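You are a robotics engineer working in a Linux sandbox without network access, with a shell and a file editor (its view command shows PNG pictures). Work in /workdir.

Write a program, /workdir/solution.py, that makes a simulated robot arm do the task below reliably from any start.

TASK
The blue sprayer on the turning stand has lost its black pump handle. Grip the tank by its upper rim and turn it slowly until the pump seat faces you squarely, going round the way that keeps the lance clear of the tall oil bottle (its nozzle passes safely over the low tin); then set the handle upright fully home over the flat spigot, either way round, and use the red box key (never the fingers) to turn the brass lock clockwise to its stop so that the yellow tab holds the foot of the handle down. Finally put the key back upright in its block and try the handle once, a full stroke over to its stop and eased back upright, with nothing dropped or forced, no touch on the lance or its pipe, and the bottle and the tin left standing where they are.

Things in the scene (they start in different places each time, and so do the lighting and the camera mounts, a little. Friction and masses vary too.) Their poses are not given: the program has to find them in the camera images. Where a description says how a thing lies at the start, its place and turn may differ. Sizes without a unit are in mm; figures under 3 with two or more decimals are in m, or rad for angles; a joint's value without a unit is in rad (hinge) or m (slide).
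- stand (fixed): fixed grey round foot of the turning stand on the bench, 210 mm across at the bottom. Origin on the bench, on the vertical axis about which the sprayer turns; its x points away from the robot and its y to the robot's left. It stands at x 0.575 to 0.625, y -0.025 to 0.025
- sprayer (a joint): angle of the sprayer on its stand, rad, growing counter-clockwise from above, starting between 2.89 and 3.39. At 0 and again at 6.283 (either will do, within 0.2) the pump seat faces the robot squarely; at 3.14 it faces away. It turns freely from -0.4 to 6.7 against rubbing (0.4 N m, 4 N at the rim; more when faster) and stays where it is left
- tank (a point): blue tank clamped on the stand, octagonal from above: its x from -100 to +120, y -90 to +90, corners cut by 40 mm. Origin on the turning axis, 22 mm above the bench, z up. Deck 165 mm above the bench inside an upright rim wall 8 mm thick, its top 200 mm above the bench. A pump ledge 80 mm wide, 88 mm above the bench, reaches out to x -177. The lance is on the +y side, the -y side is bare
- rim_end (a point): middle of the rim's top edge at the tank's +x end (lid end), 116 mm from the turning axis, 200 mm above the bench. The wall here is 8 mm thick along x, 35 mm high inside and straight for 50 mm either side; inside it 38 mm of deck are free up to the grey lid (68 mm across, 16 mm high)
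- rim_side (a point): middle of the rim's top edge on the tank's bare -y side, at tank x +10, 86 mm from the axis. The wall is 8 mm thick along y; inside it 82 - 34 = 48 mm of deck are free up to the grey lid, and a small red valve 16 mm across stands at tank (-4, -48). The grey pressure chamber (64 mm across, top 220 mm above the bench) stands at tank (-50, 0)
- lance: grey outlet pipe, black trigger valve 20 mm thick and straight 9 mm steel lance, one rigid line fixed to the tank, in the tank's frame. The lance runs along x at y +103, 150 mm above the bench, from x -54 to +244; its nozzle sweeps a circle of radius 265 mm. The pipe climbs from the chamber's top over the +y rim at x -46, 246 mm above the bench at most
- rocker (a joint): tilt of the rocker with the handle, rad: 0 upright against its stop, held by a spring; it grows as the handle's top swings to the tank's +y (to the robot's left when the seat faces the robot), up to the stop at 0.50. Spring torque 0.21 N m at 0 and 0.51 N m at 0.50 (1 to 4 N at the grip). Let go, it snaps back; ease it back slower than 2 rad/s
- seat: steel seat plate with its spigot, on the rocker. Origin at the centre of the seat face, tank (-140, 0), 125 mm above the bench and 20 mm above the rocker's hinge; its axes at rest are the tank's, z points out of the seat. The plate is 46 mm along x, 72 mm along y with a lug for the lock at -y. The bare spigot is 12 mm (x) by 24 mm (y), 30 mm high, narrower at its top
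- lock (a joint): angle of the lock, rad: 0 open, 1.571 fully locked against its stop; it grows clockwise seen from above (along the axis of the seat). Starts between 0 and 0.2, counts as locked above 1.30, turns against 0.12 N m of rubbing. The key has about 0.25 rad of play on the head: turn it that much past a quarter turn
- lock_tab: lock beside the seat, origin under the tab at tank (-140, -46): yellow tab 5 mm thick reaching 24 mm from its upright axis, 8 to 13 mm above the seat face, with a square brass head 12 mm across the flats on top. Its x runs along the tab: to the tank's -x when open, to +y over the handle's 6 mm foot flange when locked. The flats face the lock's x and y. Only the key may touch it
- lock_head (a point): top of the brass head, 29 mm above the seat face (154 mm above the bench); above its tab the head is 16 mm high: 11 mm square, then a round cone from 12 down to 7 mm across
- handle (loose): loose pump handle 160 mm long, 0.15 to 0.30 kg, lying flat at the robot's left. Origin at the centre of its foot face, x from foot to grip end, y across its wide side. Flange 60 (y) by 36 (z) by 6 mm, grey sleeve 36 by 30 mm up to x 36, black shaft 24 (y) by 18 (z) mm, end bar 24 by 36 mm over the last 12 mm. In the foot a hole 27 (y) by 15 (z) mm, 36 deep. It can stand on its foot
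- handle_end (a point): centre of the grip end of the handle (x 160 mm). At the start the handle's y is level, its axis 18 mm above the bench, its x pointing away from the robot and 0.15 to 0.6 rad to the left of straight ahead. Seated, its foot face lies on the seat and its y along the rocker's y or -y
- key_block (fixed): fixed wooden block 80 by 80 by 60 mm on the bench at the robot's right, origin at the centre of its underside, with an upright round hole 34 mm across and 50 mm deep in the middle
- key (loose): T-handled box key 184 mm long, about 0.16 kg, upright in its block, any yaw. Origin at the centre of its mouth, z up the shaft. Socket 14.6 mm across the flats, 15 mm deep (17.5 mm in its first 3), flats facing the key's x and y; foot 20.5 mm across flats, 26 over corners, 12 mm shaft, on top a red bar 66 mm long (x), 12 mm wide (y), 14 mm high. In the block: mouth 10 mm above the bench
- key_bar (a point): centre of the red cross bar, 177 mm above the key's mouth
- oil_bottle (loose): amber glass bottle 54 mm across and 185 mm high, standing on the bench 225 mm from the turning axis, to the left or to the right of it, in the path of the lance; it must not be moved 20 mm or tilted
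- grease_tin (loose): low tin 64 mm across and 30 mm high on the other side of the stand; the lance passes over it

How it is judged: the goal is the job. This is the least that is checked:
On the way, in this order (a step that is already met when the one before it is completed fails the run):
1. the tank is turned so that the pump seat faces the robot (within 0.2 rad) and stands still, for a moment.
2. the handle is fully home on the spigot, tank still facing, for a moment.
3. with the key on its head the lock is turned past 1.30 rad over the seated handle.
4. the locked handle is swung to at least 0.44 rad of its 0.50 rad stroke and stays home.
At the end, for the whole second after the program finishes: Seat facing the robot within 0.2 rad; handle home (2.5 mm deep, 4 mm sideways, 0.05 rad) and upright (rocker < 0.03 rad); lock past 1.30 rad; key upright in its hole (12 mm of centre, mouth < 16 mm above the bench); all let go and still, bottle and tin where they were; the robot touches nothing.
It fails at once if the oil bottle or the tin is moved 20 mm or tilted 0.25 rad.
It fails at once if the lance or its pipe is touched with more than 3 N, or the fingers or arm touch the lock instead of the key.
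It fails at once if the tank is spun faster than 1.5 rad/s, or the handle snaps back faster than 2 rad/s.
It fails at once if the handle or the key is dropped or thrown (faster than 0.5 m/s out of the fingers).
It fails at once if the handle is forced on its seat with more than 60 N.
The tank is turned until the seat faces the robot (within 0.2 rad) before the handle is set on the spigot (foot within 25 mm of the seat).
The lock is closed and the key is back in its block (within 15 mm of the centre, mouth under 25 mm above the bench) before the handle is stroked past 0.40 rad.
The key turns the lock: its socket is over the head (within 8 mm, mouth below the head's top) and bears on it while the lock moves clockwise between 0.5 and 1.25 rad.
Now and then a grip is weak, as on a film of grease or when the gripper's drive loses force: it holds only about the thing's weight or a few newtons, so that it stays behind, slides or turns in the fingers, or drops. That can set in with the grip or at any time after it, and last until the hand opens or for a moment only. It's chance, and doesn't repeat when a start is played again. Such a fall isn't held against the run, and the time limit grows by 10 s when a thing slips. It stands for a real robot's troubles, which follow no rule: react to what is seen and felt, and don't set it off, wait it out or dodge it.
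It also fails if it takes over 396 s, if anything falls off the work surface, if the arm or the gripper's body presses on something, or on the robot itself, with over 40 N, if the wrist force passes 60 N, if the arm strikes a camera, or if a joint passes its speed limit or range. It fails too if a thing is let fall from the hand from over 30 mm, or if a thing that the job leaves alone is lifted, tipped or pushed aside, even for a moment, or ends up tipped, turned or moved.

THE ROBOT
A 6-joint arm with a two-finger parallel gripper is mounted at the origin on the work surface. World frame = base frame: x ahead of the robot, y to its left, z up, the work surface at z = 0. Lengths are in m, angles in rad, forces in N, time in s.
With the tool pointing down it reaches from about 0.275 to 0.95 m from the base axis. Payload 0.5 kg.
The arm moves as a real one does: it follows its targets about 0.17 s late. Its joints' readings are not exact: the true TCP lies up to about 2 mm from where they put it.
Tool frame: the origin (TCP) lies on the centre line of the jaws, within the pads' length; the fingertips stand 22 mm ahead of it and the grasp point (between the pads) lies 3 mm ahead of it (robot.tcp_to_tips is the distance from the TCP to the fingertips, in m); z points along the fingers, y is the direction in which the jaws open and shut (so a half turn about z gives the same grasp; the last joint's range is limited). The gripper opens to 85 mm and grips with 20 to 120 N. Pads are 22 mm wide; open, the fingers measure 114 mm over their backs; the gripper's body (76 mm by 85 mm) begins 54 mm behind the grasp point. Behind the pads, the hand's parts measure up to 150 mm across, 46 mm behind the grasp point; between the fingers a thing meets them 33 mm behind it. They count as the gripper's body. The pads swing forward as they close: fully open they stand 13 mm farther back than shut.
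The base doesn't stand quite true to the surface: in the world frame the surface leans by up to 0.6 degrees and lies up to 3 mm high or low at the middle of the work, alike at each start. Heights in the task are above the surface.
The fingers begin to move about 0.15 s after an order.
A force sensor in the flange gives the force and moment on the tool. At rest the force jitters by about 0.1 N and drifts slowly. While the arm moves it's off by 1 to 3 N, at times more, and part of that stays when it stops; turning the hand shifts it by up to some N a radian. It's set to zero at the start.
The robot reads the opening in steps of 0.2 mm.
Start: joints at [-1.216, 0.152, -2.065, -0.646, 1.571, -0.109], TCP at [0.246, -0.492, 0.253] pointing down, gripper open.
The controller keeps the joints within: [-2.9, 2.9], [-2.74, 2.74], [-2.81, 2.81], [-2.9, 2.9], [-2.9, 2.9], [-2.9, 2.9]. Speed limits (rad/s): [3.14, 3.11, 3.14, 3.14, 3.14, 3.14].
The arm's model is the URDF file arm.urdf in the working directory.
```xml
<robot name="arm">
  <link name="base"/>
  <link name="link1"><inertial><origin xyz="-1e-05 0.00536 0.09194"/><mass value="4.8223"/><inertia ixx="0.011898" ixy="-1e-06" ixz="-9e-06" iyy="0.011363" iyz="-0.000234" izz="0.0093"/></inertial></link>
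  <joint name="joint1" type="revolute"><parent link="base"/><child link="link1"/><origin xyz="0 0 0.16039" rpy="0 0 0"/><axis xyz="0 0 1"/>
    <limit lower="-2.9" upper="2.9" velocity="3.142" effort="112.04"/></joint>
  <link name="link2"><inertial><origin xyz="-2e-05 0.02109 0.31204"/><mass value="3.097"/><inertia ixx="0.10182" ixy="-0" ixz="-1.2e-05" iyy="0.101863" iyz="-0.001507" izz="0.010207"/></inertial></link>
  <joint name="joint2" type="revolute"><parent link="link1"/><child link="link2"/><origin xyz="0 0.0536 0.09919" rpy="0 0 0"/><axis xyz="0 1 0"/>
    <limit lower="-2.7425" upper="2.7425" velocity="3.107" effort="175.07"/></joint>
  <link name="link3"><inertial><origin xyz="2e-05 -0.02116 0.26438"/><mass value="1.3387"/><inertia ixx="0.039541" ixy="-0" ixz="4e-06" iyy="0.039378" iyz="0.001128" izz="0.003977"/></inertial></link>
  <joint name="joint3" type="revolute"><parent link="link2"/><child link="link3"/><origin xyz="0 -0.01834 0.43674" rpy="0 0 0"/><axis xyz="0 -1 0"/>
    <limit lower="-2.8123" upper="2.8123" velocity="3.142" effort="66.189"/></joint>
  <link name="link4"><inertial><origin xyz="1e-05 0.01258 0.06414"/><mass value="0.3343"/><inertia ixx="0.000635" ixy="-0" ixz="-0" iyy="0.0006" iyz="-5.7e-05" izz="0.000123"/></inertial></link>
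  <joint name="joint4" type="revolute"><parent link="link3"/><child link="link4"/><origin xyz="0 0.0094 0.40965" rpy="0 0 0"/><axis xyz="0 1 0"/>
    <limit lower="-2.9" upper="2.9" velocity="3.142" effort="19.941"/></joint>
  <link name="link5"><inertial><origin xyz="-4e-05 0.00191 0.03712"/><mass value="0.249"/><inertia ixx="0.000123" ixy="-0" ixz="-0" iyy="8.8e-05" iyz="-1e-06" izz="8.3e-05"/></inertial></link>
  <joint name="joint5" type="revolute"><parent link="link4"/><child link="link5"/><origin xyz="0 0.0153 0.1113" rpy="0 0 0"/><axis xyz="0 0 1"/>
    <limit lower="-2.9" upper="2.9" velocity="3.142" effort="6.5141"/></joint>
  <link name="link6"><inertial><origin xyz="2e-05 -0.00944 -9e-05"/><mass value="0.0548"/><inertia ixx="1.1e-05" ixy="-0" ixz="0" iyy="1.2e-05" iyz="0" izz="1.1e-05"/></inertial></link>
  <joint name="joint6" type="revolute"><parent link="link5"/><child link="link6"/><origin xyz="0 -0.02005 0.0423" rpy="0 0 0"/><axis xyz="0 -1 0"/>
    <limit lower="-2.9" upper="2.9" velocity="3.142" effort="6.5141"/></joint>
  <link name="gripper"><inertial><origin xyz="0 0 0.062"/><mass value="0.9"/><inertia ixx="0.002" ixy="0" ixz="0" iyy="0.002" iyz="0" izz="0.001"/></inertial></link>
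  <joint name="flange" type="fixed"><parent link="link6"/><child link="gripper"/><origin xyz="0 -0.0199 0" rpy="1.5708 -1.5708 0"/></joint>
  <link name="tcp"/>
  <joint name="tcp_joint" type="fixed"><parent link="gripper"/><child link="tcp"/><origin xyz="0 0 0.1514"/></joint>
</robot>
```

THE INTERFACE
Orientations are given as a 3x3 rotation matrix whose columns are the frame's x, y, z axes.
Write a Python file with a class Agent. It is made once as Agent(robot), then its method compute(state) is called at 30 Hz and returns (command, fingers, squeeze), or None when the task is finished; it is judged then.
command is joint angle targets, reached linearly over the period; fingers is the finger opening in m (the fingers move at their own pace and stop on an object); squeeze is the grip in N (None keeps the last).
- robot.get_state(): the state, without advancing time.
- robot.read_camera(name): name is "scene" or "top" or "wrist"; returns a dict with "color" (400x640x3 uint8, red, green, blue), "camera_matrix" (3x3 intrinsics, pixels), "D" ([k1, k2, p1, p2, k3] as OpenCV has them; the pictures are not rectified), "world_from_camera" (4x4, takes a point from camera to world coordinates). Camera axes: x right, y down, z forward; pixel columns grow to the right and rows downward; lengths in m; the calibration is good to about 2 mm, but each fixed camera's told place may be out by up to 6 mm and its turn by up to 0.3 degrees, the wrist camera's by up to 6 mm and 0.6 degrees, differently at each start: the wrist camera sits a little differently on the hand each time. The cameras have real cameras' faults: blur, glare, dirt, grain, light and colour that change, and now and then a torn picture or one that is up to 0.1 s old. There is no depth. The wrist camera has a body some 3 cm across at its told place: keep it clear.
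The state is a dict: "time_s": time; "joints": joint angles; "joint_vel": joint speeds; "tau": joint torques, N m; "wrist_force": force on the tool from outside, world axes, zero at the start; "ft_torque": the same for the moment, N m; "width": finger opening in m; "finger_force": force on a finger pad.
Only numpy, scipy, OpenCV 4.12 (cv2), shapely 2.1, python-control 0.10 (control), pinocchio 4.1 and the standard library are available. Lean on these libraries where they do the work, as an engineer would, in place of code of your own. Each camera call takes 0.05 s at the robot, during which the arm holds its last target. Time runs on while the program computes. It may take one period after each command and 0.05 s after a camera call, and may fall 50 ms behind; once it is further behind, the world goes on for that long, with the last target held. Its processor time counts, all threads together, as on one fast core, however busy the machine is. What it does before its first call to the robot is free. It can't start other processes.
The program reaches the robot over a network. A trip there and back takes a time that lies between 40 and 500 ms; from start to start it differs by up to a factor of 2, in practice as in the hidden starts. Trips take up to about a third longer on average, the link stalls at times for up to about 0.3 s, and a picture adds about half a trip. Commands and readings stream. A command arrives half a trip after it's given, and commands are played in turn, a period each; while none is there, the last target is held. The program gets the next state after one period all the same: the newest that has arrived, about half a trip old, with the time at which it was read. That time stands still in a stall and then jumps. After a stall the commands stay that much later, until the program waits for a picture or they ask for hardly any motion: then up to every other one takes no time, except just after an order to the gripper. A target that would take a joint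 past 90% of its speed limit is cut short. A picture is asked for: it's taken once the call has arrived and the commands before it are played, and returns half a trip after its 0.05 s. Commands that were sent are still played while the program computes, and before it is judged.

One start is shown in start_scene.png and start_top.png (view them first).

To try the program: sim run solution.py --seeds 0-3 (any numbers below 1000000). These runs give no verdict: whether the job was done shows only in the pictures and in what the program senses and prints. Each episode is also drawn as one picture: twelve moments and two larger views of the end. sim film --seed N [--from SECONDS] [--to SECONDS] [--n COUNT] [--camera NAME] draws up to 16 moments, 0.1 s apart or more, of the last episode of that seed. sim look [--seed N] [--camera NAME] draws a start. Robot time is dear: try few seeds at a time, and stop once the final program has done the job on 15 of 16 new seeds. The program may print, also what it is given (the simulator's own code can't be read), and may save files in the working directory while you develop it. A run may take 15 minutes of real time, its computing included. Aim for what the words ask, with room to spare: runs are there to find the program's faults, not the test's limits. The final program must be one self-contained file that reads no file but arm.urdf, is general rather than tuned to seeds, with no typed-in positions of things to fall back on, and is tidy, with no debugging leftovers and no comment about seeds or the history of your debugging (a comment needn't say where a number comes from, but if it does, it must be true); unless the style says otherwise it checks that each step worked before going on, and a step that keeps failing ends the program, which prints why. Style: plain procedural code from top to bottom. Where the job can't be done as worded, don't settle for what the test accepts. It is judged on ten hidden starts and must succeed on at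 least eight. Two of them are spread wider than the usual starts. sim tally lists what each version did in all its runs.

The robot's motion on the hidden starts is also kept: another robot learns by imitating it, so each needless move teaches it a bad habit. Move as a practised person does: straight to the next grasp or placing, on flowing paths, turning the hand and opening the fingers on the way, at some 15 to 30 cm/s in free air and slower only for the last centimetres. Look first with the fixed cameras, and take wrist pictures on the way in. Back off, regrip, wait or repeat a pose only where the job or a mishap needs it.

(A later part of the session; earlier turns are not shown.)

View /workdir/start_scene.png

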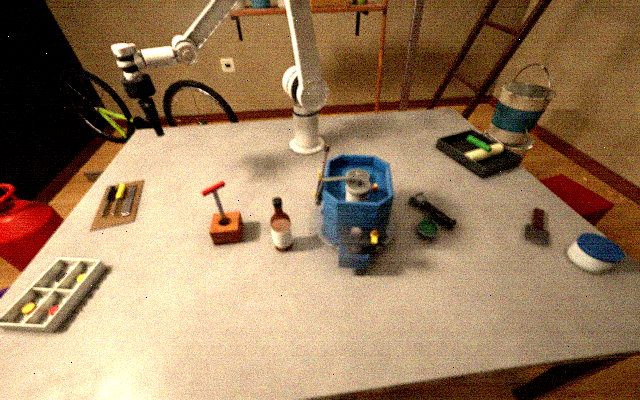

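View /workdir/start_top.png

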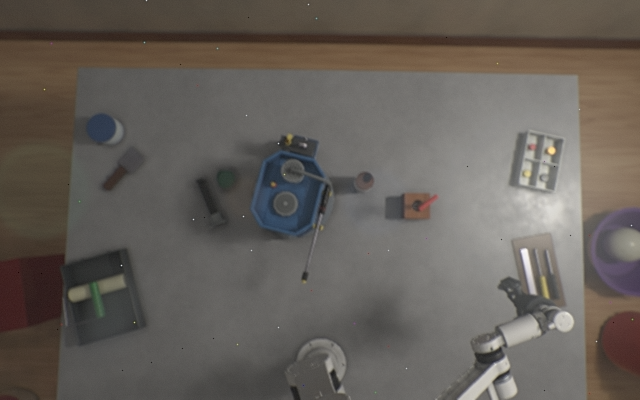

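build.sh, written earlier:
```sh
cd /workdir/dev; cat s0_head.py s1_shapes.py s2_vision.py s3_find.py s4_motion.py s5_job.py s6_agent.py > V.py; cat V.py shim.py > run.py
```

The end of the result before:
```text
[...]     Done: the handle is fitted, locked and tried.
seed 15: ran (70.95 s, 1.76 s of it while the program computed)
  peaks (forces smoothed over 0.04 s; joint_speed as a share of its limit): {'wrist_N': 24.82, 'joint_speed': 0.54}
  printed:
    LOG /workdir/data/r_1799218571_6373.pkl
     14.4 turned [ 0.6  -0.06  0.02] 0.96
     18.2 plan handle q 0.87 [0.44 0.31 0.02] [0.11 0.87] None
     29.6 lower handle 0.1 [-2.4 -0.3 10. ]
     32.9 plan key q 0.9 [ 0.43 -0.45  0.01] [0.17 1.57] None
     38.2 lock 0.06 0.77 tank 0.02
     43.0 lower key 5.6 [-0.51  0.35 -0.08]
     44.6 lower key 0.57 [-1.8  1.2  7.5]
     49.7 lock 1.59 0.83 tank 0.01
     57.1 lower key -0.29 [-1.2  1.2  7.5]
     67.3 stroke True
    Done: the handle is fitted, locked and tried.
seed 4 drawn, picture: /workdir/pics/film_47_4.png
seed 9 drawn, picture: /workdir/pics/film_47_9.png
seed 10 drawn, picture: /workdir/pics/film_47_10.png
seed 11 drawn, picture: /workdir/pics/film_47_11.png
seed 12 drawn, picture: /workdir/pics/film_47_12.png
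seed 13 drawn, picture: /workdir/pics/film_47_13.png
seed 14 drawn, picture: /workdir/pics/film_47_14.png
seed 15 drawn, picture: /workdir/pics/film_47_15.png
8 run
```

```bash
cd /workdir/dev && sh build.sh; wc -l s*.py; cat s0_head.py s1_shapes.py s2_vision.py s3_find.py
```

```bash
cd /workdir/dev && cat s4_motion.py s6_agent.py shim.py build.sh
```

```bash
cd /workdir/dev && head -c 29000 s5_job.py
```

```bash
cd /workdir/dev && tail -c +29001 s5_job.py; ls /workdir /workdir/pics | head -80
```

```text
  100 s0_head.py
   93 s1_shapes.py
  145 s2_vision.py
   88 s3_find.py
  137 s4_motion.py
  633 s5_job.py
   12 s6_agent.py
   45 shim.py
   33 show.py
 1286 total
"""Turn the sprayer, fit its pump handle, lock it with the box key and try one stroke.

The top camera finds everything roughly; wrist pictures taken on the way in refine it by
fitting the outlines of simple solids to the edges in the picture. All poses are 4x4
matrices in the bench frame (z = 0 on the bench). The hand frame sits at the grasp point,
x towards the wrist camera, y along the jaws, z up towards the wrist. Every step is a
generator that yields one command per control period.
"""
from itertools import islice, product
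from types import SimpleNamespace

import cv2
import numpy as np
import pinocchio as pin
import shapely
from numpy.linalg import inv, norm
from scipy.ndimage import convolve1d
from scipy.spatial import ConvexHull
from scipy.spatial.transform import Rotation

cv2.setNumThreads(1)

MM = 0.001
DT = 1 / 30


class Failed(Exception):
    """A step that cannot be done; the message says why."""


class Slipped(Exception):
    """The thing is no longer in the fingers."""


# ---------------------------------------------------------------- frames and kinematics

def frame(x=0.0, y=0.0, z=0.0, yaw=0.0, pitch=0.0, roll=0.0):
    pose = np.eye(4)
    pose[:3, :3] = pin.rpy.rpyToMatrix(float(roll), float(pitch), float(yaw))
    pose[:3, 3] = x, y, z
    return pose


def coords(pose):
    """The inverse of frame(): x, y, z, yaw, pitch, roll."""
    return np.r_[pose[:3, 3], pin.rpy.matrixToRpy(pose[:3, :3].copy())[::-1]]


def apply(pose, points):
    return np.asarray(points) @ pose[:3, :3].T + pose[:3, 3]


def wrap(angle, period=2 * np.pi):
    return (angle + period / 2) % period - period / 2


def heading(pose):
    return np.arctan2(pose[1, 0], pose[0, 0])


def bearing(pose):
    """Direction of the pose's place as seen from the robot's base."""
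    return np.arctan2(pose[1, 3], pose[0, 3])


def raised(pose, height):
    return frame(z=height) @ pose


def between(first, second, share):
    return frame(*((1 - share) * coords(first) + share * coords(second)))


MODEL = pin.buildModelFromUrdf("arm.urdf")
DATA = MODEL.createData()
TCP = MODEL.getFrameId("tcp")
JOINT_LIMITS = np.array([2.89, 2.73, 2.805, 2.89, 2.89, 2.89])
TCP_FROM_HAND = frame(z=3 * MM, roll=np.pi)
SENSOR_HEIGHT = 0.1544       # the force sensor above the grasp point
BENCH_FROM_BASE = inv(frame(z=-0.0035, pitch=-0.009, roll=-0.002))     # the base's lean, the same at every start


def hand_pose(joints):
    pin.framesForwardKinematics(MODEL, DATA, np.asarray(joints, float))
    return BENCH_FROM_BASE @ DATA.oMf[TCP].homogeneous @ TCP_FROM_HAND


def solve_joints(pose, joints):
    """Joint angles that put the hand at pose, by Newton steps from nearby ones."""
    goal = pin.SE3(inv(BENCH_FROM_BASE) @ pose @ inv(TCP_FROM_HAND))
    for _ in range(20):
        pin.framesForwardKinematics(MODEL, DATA, joints)
        error = pin.log(DATA.oMf[TCP].actInv(goal)).vector
        if norm(error) < 1e-6:
            return joints
        jacobian = pin.computeFrameJacobian(MODEL, DATA, joints, TCP, pin.LOCAL)
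        joints = joints + np.linalg.solve(jacobian, error)
    raise Failed("a pose is out of the arm's reach")


# ---------------------------------------------------------------- shapes (sizes in mm)

def part(points, seen=True, edges=None):
    """A convex part. If seen, its edges (or else its outline) are looked for in pictures;
    unless it is flat, it hides what is behind it."""
    points = np.asarray(points, float) * MM
    solid = np.linalg.matrix_rank(points - points[0], tol=1e-6) == 3
    planes = np.unique(ConvexHull(points).equations.round(7), axis=0) if solid else None
    return SimpleNamespace(points=points, planes=planes, seen=seen, edges=edges)


def box(xs, ys, zs, seen=True):
    corners = np.array(list(product(xs, ys, zs)), float)
    edges = np.argwhere(np.triu(np.sum(corners[:, None] != corners, axis=2) == 1))
    return part(corners, seen, edges.T)


def rounded_box(xs, ys, zs, radius):
    corners = np.array(list(product(xs, ys, zs)), float)
    outward = np.sign(corners - corners.mean(axis=0))
    ways = [np.array(way) / norm(way) for way in product((0, 1), repeat=3) if any(way)]
    return part(np.vstack([corners + radius * outward * (way - 1) for way in ways]))


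def prism(corners, zs, seen=True):
    return part([(x, y, z) for x, y in corners for z in zs], seen)


def circle(x, y, radius):
    return [(x + radius * np.cos(a), y + radius * np.sin(a)) for a in np.arange(20) * np.pi / 10]


def octagon(inset):
    x0, x1, y, cut = -100 + inset, 120 - inset, 90 - inset, 40 - 0.586 * inset
    half = [(x1, y - cut), (x1 - cut, y), (x0 + cut, y), (x0, y - cut)]
    return half + [(x, -y) for x, y in half]


def moved(parts, pose):
    return [part(apply(pose, p.points) / MM, p.seen, p.edges) for p in parts]


def finger_parts(width):
    """Both fingers in the hand frame; the pads swing forward as they close."""
    gap = width / MM / 2
    tip = -19 + 13 * (gap / 42.7) ** 2
    parts = []
    for side in (1, -1):
        pad = [(x * wide, side * y, z) for x in (1, -1) for y in (gap, gap + 6.4)
               for wide, z in ((6.8, tip), (9.7, tip + 1.2), (10.9, tip + 4.2), (11.3, tip + 37.5))]
        link = [(x * wide, side * y, z) for x in (1, -1) for wide, y, z in
                ((14, gap, tip + 37), (14, gap + 13, tip + 37), (8, gap + 35, tip + 41), (8, 66, 80), (20, gap / 2, 60))]
        back = box((-8, 8), (side * (gap + 3), side * (gap + 15)), (tip + 10, tip + 45), seen=False)
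        parts += [part(pad), part(link, seen=False), back]
    return parts


def cloud(xs, ys, zs):
    """Points that fill a box."""
    return np.array(list(product(*(np.linspace(lo, hi, (hi - lo) // 20 + 2) for lo, hi in (xs, ys, zs))))) * MM


# The tank's frame is taken on the bench, on the turning axis.
RIM = [prism(octagon(0.5), [199.5]), prism(octagon(8), [199.5]),
       prism(octagon(1), [22, 180], seen=False), prism(circle(-50, 0, 32), [165, 220], seen=False)]
LID = [prism(circle(40, 0, 34), [184])]
TANK_FROM_ABOVE = RIM[:2] + LID + [prism(circle(-50, 0, 32), [220]), box((20, 244), (98.5, 107.5), [150])]
SEAT = frame(-0.140, 0, 0.125)
HINGE = frame(-0.140, 0, 0.105)
LOCK = frame(-0.140, -0.046, 0.154)     # top of the head
LOCK_PARTS = [box((-24, 0), (-5, 5), (-21, -16)), prism(circle(0, 0, 9), [-21, -16]),
              box((-6, 6), (-6, 6), (-16, -5))]
SEAT_PLATE = [box((-163, -117), (-36, 36), (117, 125)), box((-158, -122), (-70, -36), (117, 125))]
BLOCK = [box((-40, 40), (-40, 40), (0, 60)), prism(circle(0, 0, 17), [60])]
BLOCK_FLOOR = frame(z=0.010)

# Handle and key are rods: x runs from the foot to the top. UPRIGHT stands a rod on its foot.
UPRIGHT = frame(pitch=-np.pi / 2)
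HANDLE = [box((0, 6), (-30, 30), (-18, 18)), box((6, 36), (-18, 18), (-15, 15)),
          rounded_box((33, 151), (-12, 12), (-9, 9), 2), rounded_box((148, 160), (-11.8, 11.8), (-17.8, 17.8), 3.3)]
KEY = [rounded_box((170, 184), (-6, 6), (-33, 33), 2.5), *moved([prism(circle(0, 0, 6), [20, 170])], inv(UPRIGHT)),
       box((0, 15), (-10.25, 10.25), (-10.25, 10.25))]
# Their poses at rest, from the middle of the handle's shaft and of the key's bar.
HANDLE_RESTS = [frame(-0.098, 0, 0.018), frame(-0.098, 0, 0.030, pitch=0.117, roll=np.pi / 2)]
KEY_UNDER_BAR = frame(z=-0.177) @ UPRIGHT
KEY_BESIDE_BAR = frame(-0.177, pitch=0.024, roll=np.pi / 2)

# What the half-open hand takes up: fingers, links, knuckles, body and camera.
HAND_CLOUD = np.vstack([cloud((-9, 9), (-29, 29), (-16, -8)), cloud((-11, 11), (-37, 37), (-8, 20)),
                        cloud((-15, 15), (-57, 57), (20, 50)), cloud((-15, 15), (-68, 68), (50, 100)),
                        cloud((-38, 38), (-43, 43), (54, 150)), cloud((57, 89), (-34, -2), (107, 139))])


# ---------------------------------------------------------------- fitting outlines to pictures

DIRECTIONS = 8
OPPONENT = np.float32([[1 / 3, 1 / 3, 1 / 3], [0.8, -0.8, 0], [-0.4, -0.4, 0.8]])


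def make_view(picture, camera, cover=()):
    """A picture made ready for fitting; cover lists the (parts, pose) that stand in the way."""
    matrix = np.asarray(picture["camera_matrix"], float)
    colour = picture["color"]
    if np.any(picture["D"]):
        colour = cv2.undistort(cv2.medianBlur(colour, 3), matrix, np.asarray(picture["D"], float))
    colour = cv2.GaussianBlur(colour.astype(np.float32), (0, 0), 1.0)
    tones = cv2.transform(np.sqrt(colour + 4), OPPONENT)
    gx, gy = cv2.Sobel(tones, cv2.CV_32F, 1, 0), cv2.Sobel(tones, cv2.CV_32F, 0, 1)
    total = np.ones((1, 3), np.float32)
    tensor = [cv2.transform(g, total) for g in (gx * gx, gx * gy, gy * gy)]
    floor = 6 * np.median(tensor[0][::4, ::4] + tensor[2][::4, ::4]) + 0.2
    edges = []
    for angle in np.arange(DIRECTIONS) * np.pi / DIRECTIONS:
        c, s = float(np.cos(angle)), float(np.sin(angle))
        across = c * c * tensor[0] + 2 * c * s * tensor[1] + s * s * tensor[2]
        edges.append(cv2.blur(across / (tensor[0] + tensor[2] + floor), (3, 3)))
    return SimpleNamespace(colour=colour, tones=tones, edges=np.array(edges), floor=np.sqrt(floor) / 8,
                           matrix=matrix, camera=camera, cover=list(cover))


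def project(view, points):
    rays = apply(inv(view.camera), points) @ view.matrix.T
    return rays[..., :2] / np.maximum(rays[..., 2:], 1e-3)


def hidden(view, points, parts, pose):
    """Which of the points lie behind or inside one of the solid parts."""
    eye, local = apply(inv(pose), view.camera[:3, 3]), apply(inv(pose), points)
    result = np.zeros(len(points), bool)
    for planes in (p.planes for p in parts if p.planes is not None):
        start = planes[:, :3] @ eye + planes[:, 3] + 0.3 * MM
        rate = (local - eye) @ planes[:, :3].T
        crossing = -start / np.where(rate == 0, 1e-12, rate)
        enter = np.where(rate < 0, crossing, 0).max(axis=1)
        leave = np.where(rate >= 0, crossing, 1).min(axis=1)
        result |= enter < np.minimum(leave, 1)
    return result


def outline(view, parts, pose, spacing):
    """Visible outline points (in the parts' frame) and their normals in the picture."""
    points, normals = [], []
    for p in (p for p in parts if p.seen):
        pixels = project(view, apply(pose, p.points))
        ring = cv2.convexHull(pixels.astype(np.float32), returnPoints=False).ravel()
        first, second = (ring, np.roll(ring, -1)) if p.edges is None else p.edges
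        along = pixels[second] - pixels[first]
        lengths = norm(along, axis=1).clip(1e-6, 600)
        ends = np.cumsum(lengths)
        marks = np.arange(spacing / 2, ends[-1], spacing)
        side = np.searchsorted(ends, marks)
        share = ((ends[side] - marks) / lengths[side])[:, None]
        points.append(share * p.points[first[side]] + (1 - share) * p.points[second[side]])
        normals.append(along[side, ::-1] * [1, -1] / norm(along[side], axis=1, keepdims=True))
    points, normals = np.vstack(points), np.vstack(normals)
    placed = apply(pose, points)
    pixels = project(view, placed)
    keep = np.all((pixels > 5) & (pixels < np.array(view.colour.shape[1::-1]) - 6), axis=1)
    for other_parts, other_pose in [(parts, pose)] + view.cover:
        keep &= ~hidden(view, placed, other_parts, other_pose)
    return points[keep], normals[keep]


def edge_offsets(view, pixels, normals, reach):
    """Distance along each normal to the most likely edge, and how clear that edge is (0 to 1)."""
    steps = np.arange(-reach - 1.5, reach + 1.6, 0.5)
    tangents = normals[:, ::-1] * [1, -1]
    line = pixels[:, None] + steps[None, :, None] * normals[:, None]
    profile = sum(cv2.remap(view.tones, (line + k * tangents[:, None]).astype(np.float32), None,
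                            cv2.INTER_LINEAR, borderMode=cv2.BORDER_REPLICATE) for k in (-2, 0, 2)) / 3
    slope = norm(profile[:, 2:] - profile[:, :-2], axis=2)
    before, here, after, steps = slope[:, :-2], slope[:, 1:-1], slope[:, 2:], steps[2:-2]
    clear = (here >= before) * (here > after) * here ** 2 / (here ** 2 + view.floor ** 2)
    best = np.arange(len(pixels)), np.argmax(clear * here ** 0.5 * np.exp(-(steps / reach) ** 2), axis=1)
    fine = 0.25 * (after - before)[best] / np.maximum((2 * here - before - after)[best], 1e-6)
    return steps[best[1]] + fine.clip(-0.25, 0.25), clear[best]


def fit(view, parts, guess, spread, about=None, spacing=6):
    """Fit the parts' outline to the picture.

    spread says how far the guess may be out in x, y, z, yaw, pitch, roll of the frame about
    (its own by default). Returns the pose and the share of the outline that lies on edges.
    """
    about = guess if about is None else about
    spread = np.array(spread, float)
    basis = np.diag(spread)[spread > 0]
    rest = inv(about) @ guess
    random = np.random.default_rng(0)

    def pose_at(x):
        return about @ frame(*(x @ basis)) @ rest

    def linearise(x):
        points, normals = outline(view, parts, pose_at(x), spacing)
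        pixels = project(view, apply(pose_at(x), points))
        shifts = [project(view, apply(pose_at(x + 1e-3 * unit), points)) - pixels for unit in np.eye(len(x))]
        return pixels, normals, np.array(shifts) / 1e-3

    x = np.zeros(len(basis))
    for size, count in ((1.0, 3000), (0.2, 500)):
        pixels, normals, shifts = linearise(x)
        if len(pixels) < 8:
            return guess, 0.0
        facing = np.round(np.arctan2(normals[:, 1], normals[:, 0]) / np.pi * DIRECTIONS).astype(int) % DIRECTIONS
        some = slice(None, None, len(pixels) // 150 + 1)
        trials = random.uniform(-size, size, (count, len(x)))
        for scatter in (0.12, 0.06, 0.03, 0.0):
            at = np.rint(pixels[some] + np.tensordot(trials, shifts[:, some], 1)).astype(int)
            score = view.edges[facing[some], at[..., 1].clip(0, 399), at[..., 0].clip(0, 639)].mean(axis=1)
            best = trials[np.argsort(0.01 * np.sum((x + trials) ** 2, axis=1) - score)[:40]]
            trials = np.vstack([best, np.repeat(best, 12, axis=0) + random.normal(0, scatter * size, (480, len(x)))])
        x = x + best[0]

    for reach in (4, 3, 2):
        pixels, normals, shifts = linearise(x)
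        if len(pixels) < 8:
            return guess, 0.0
        offsets, clear = edge_offsets(view, pixels, normals, reach)
        jacobian = np.einsum("knd,nd->nk", shifts, normals)
        change = np.zeros(len(x))
        for _ in range(6):
            weights = 0.3 * clear / (1 + (offsets - jacobian @ change) ** 2)
            change = np.linalg.solve(jacobian.T * weights @ jacobian + 4 * np.eye(len(x)),
                                     jacobian.T * weights @ offsets - 4 * x)
        x = x + change
    return pose_at(x), float(np.mean((clear > 0.3) & (np.abs(offsets - jacobian @ change) < 1.5)))


def best_fit(view, parts, guesses, spread, **options):
    return max((fit(view, parts, guess, spread, **options) for guess in guesses), key=lambda found: found[1])


def good(found, least=0.5):
    """The pose of a fit, if enough of its outline lies on edges."""
    return found[0] if found[1] >= least else None


# ---------------------------------------------------------------- finding things from above

CELL = 3 * MM
GRID = np.dstack(np.meshgrid(np.arange(0.15, 0.90, CELL), np.arange(-0.62, 0.62, CELL), indexing="ij"))


def plan_colours(view, height):
    """Log colours on GRID at a height, relative to the bench's grey."""
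    pixels = project(view, np.dstack([GRID, np.full(GRID.shape[:2], height)])).astype(np.float32)
    colours = np.log(cv2.remap(view.colour, pixels, None, cv2.INTER_LINEAR, borderMode=cv2.BORDER_REPLICATE) + 8)
    return np.moveaxis(colours - np.median(colours[::3, ::3], axis=(0, 1)), 2, 0)


def patch_mean(image, length, width, yaw=0.0, aside=0.0):
    """Mean of a plan image over a rectangle round each cell, turned by yaw and set aside."""
    x, y = np.mgrid[-24:25, -24:25] * CELL
    along, across = x * np.cos(yaw) + y * np.sin(yaw), y * np.cos(yaw) - x * np.sin(yaw)
    kernel = np.float32((abs(along) <= length / 2) & (abs(across - aside) <= width / 2))
    return cv2.filter2D(image, -1, kernel / kernel.sum())


def peak(score, where=True):
    score = np.where(where, score, -np.inf)
    cell = np.unravel_index(np.argmax(score), score.shape)
    return GRID[cell], score[cell]


def distance_map(pose):
    return norm(GRID - pose[:2, 3], axis=2)


def find_tank(view):
    red, _, blue = plan_colours(view, 0.200)
    middle, _ = peak(cv2.blur(np.clip(blue - red, 0, 0.5), (65, 65)), abs(GRID[..., 1]) < 0.2)
    guesses = [frame(*middle, 0, np.pi + turn) @ frame(-0.005) for turn in (-0.25, 0, 0.25)]
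    return best_fit(view, TANK_FROM_ABOVE, guesses, (0.025, 0.025, 0, 0.17, 0, 0), spacing=3)


def find_bottle_and_tin(view, tank):
    """The amber and the green thing on the lance's circle, and how clearly they differ."""
    offset = GRID - tank[:2, 3]
    ring = (abs(distance_map(tank) - 0.225) < CELL) & (abs(offset[..., 1]) > 0.12)
    red, green, _ = plan_colours(view, 0.105)
    amber = patch_mean(red - green, 0.04, 0.04)
    red, green, _ = plan_colours(view, 0.025)
    greenness = patch_mean(green - red, 0.045, 0.045)
    sides = [(peak(amber, ring & (side * offset[..., 1] > 0)), peak(greenness, ring & (side * offset[..., 1] < 0)))
             for side in (1, -1)]
    scores = [bottle[1] + tin[1] for bottle, tin in sides]
    bottle, tin = sides[np.argmax(scores)]
    return frame(*bottle[0]), frame(*tin[0]), abs(scores[0] - scores[1])


def find_dark_bar(view, where, yaws):
    """Middle and direction of the handle's shaft: a bar darker than the bench on both sides."""
    light = plan_colours(view, 0.022).mean(axis=0)
    bars = []
    for yaw in yaws:
        left, middle, right = (patch_mean(light, 0.115, 0.015, yaw, aside) for aside in (0.024, 0, -0.024))
        bars.append((*peak(np.minimum(left, right) - middle, where), yaw))
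    centre, score, yaw = max(bars, key=lambda bar: bar[1])
    return frame(*centre, 0, yaw), score


def find_dark_spot(view, where):
    """Place of a standing handle: a small spot darker than the bench round it."""
    light = plan_colours(view, 0.120).mean(axis=0)
    centre, score = peak(patch_mean(light, 0.10, 0.10) - patch_mean(light, 0.024, 0.024), where)
    return frame(*centre), score


def find_red_bar(view, height, where):
    """Middle and direction of the key's bar at a height, and how red it is."""
    red, green, blue = plan_colours(view, height)
    redness = red - green - 0.7 * abs(green - blue)
    bars = [(*peak(patch_mean(redness, 0.06, 0.011, yaw), where), yaw) for yaw in np.arange(12) * np.pi / 12]
    centre, score, yaw = max(bars, key=lambda bar: bar[1])
    return frame(*centre, height, yaw), score


def find_block(view, tank):
    red, green, blue = plan_colours(view, 0.060)
    brown = patch_mean(np.clip(2 * red - green - blue, 0, 0.8), 0.08, 0.08)
    centre, _ = peak(brown, (GRID[..., 1] < 0) & (distance_map(tank) > 0.26) & (norm(GRID, axis=2) > 0.3))
    guesses = [frame(*centre, 0, yaw) for yaw in (0, -0.5, 0.5)]
    return best_fit(view, BLOCK, guesses, (0.015, 0.015, 0, 0.25, 0, 0), spacing=2)
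```

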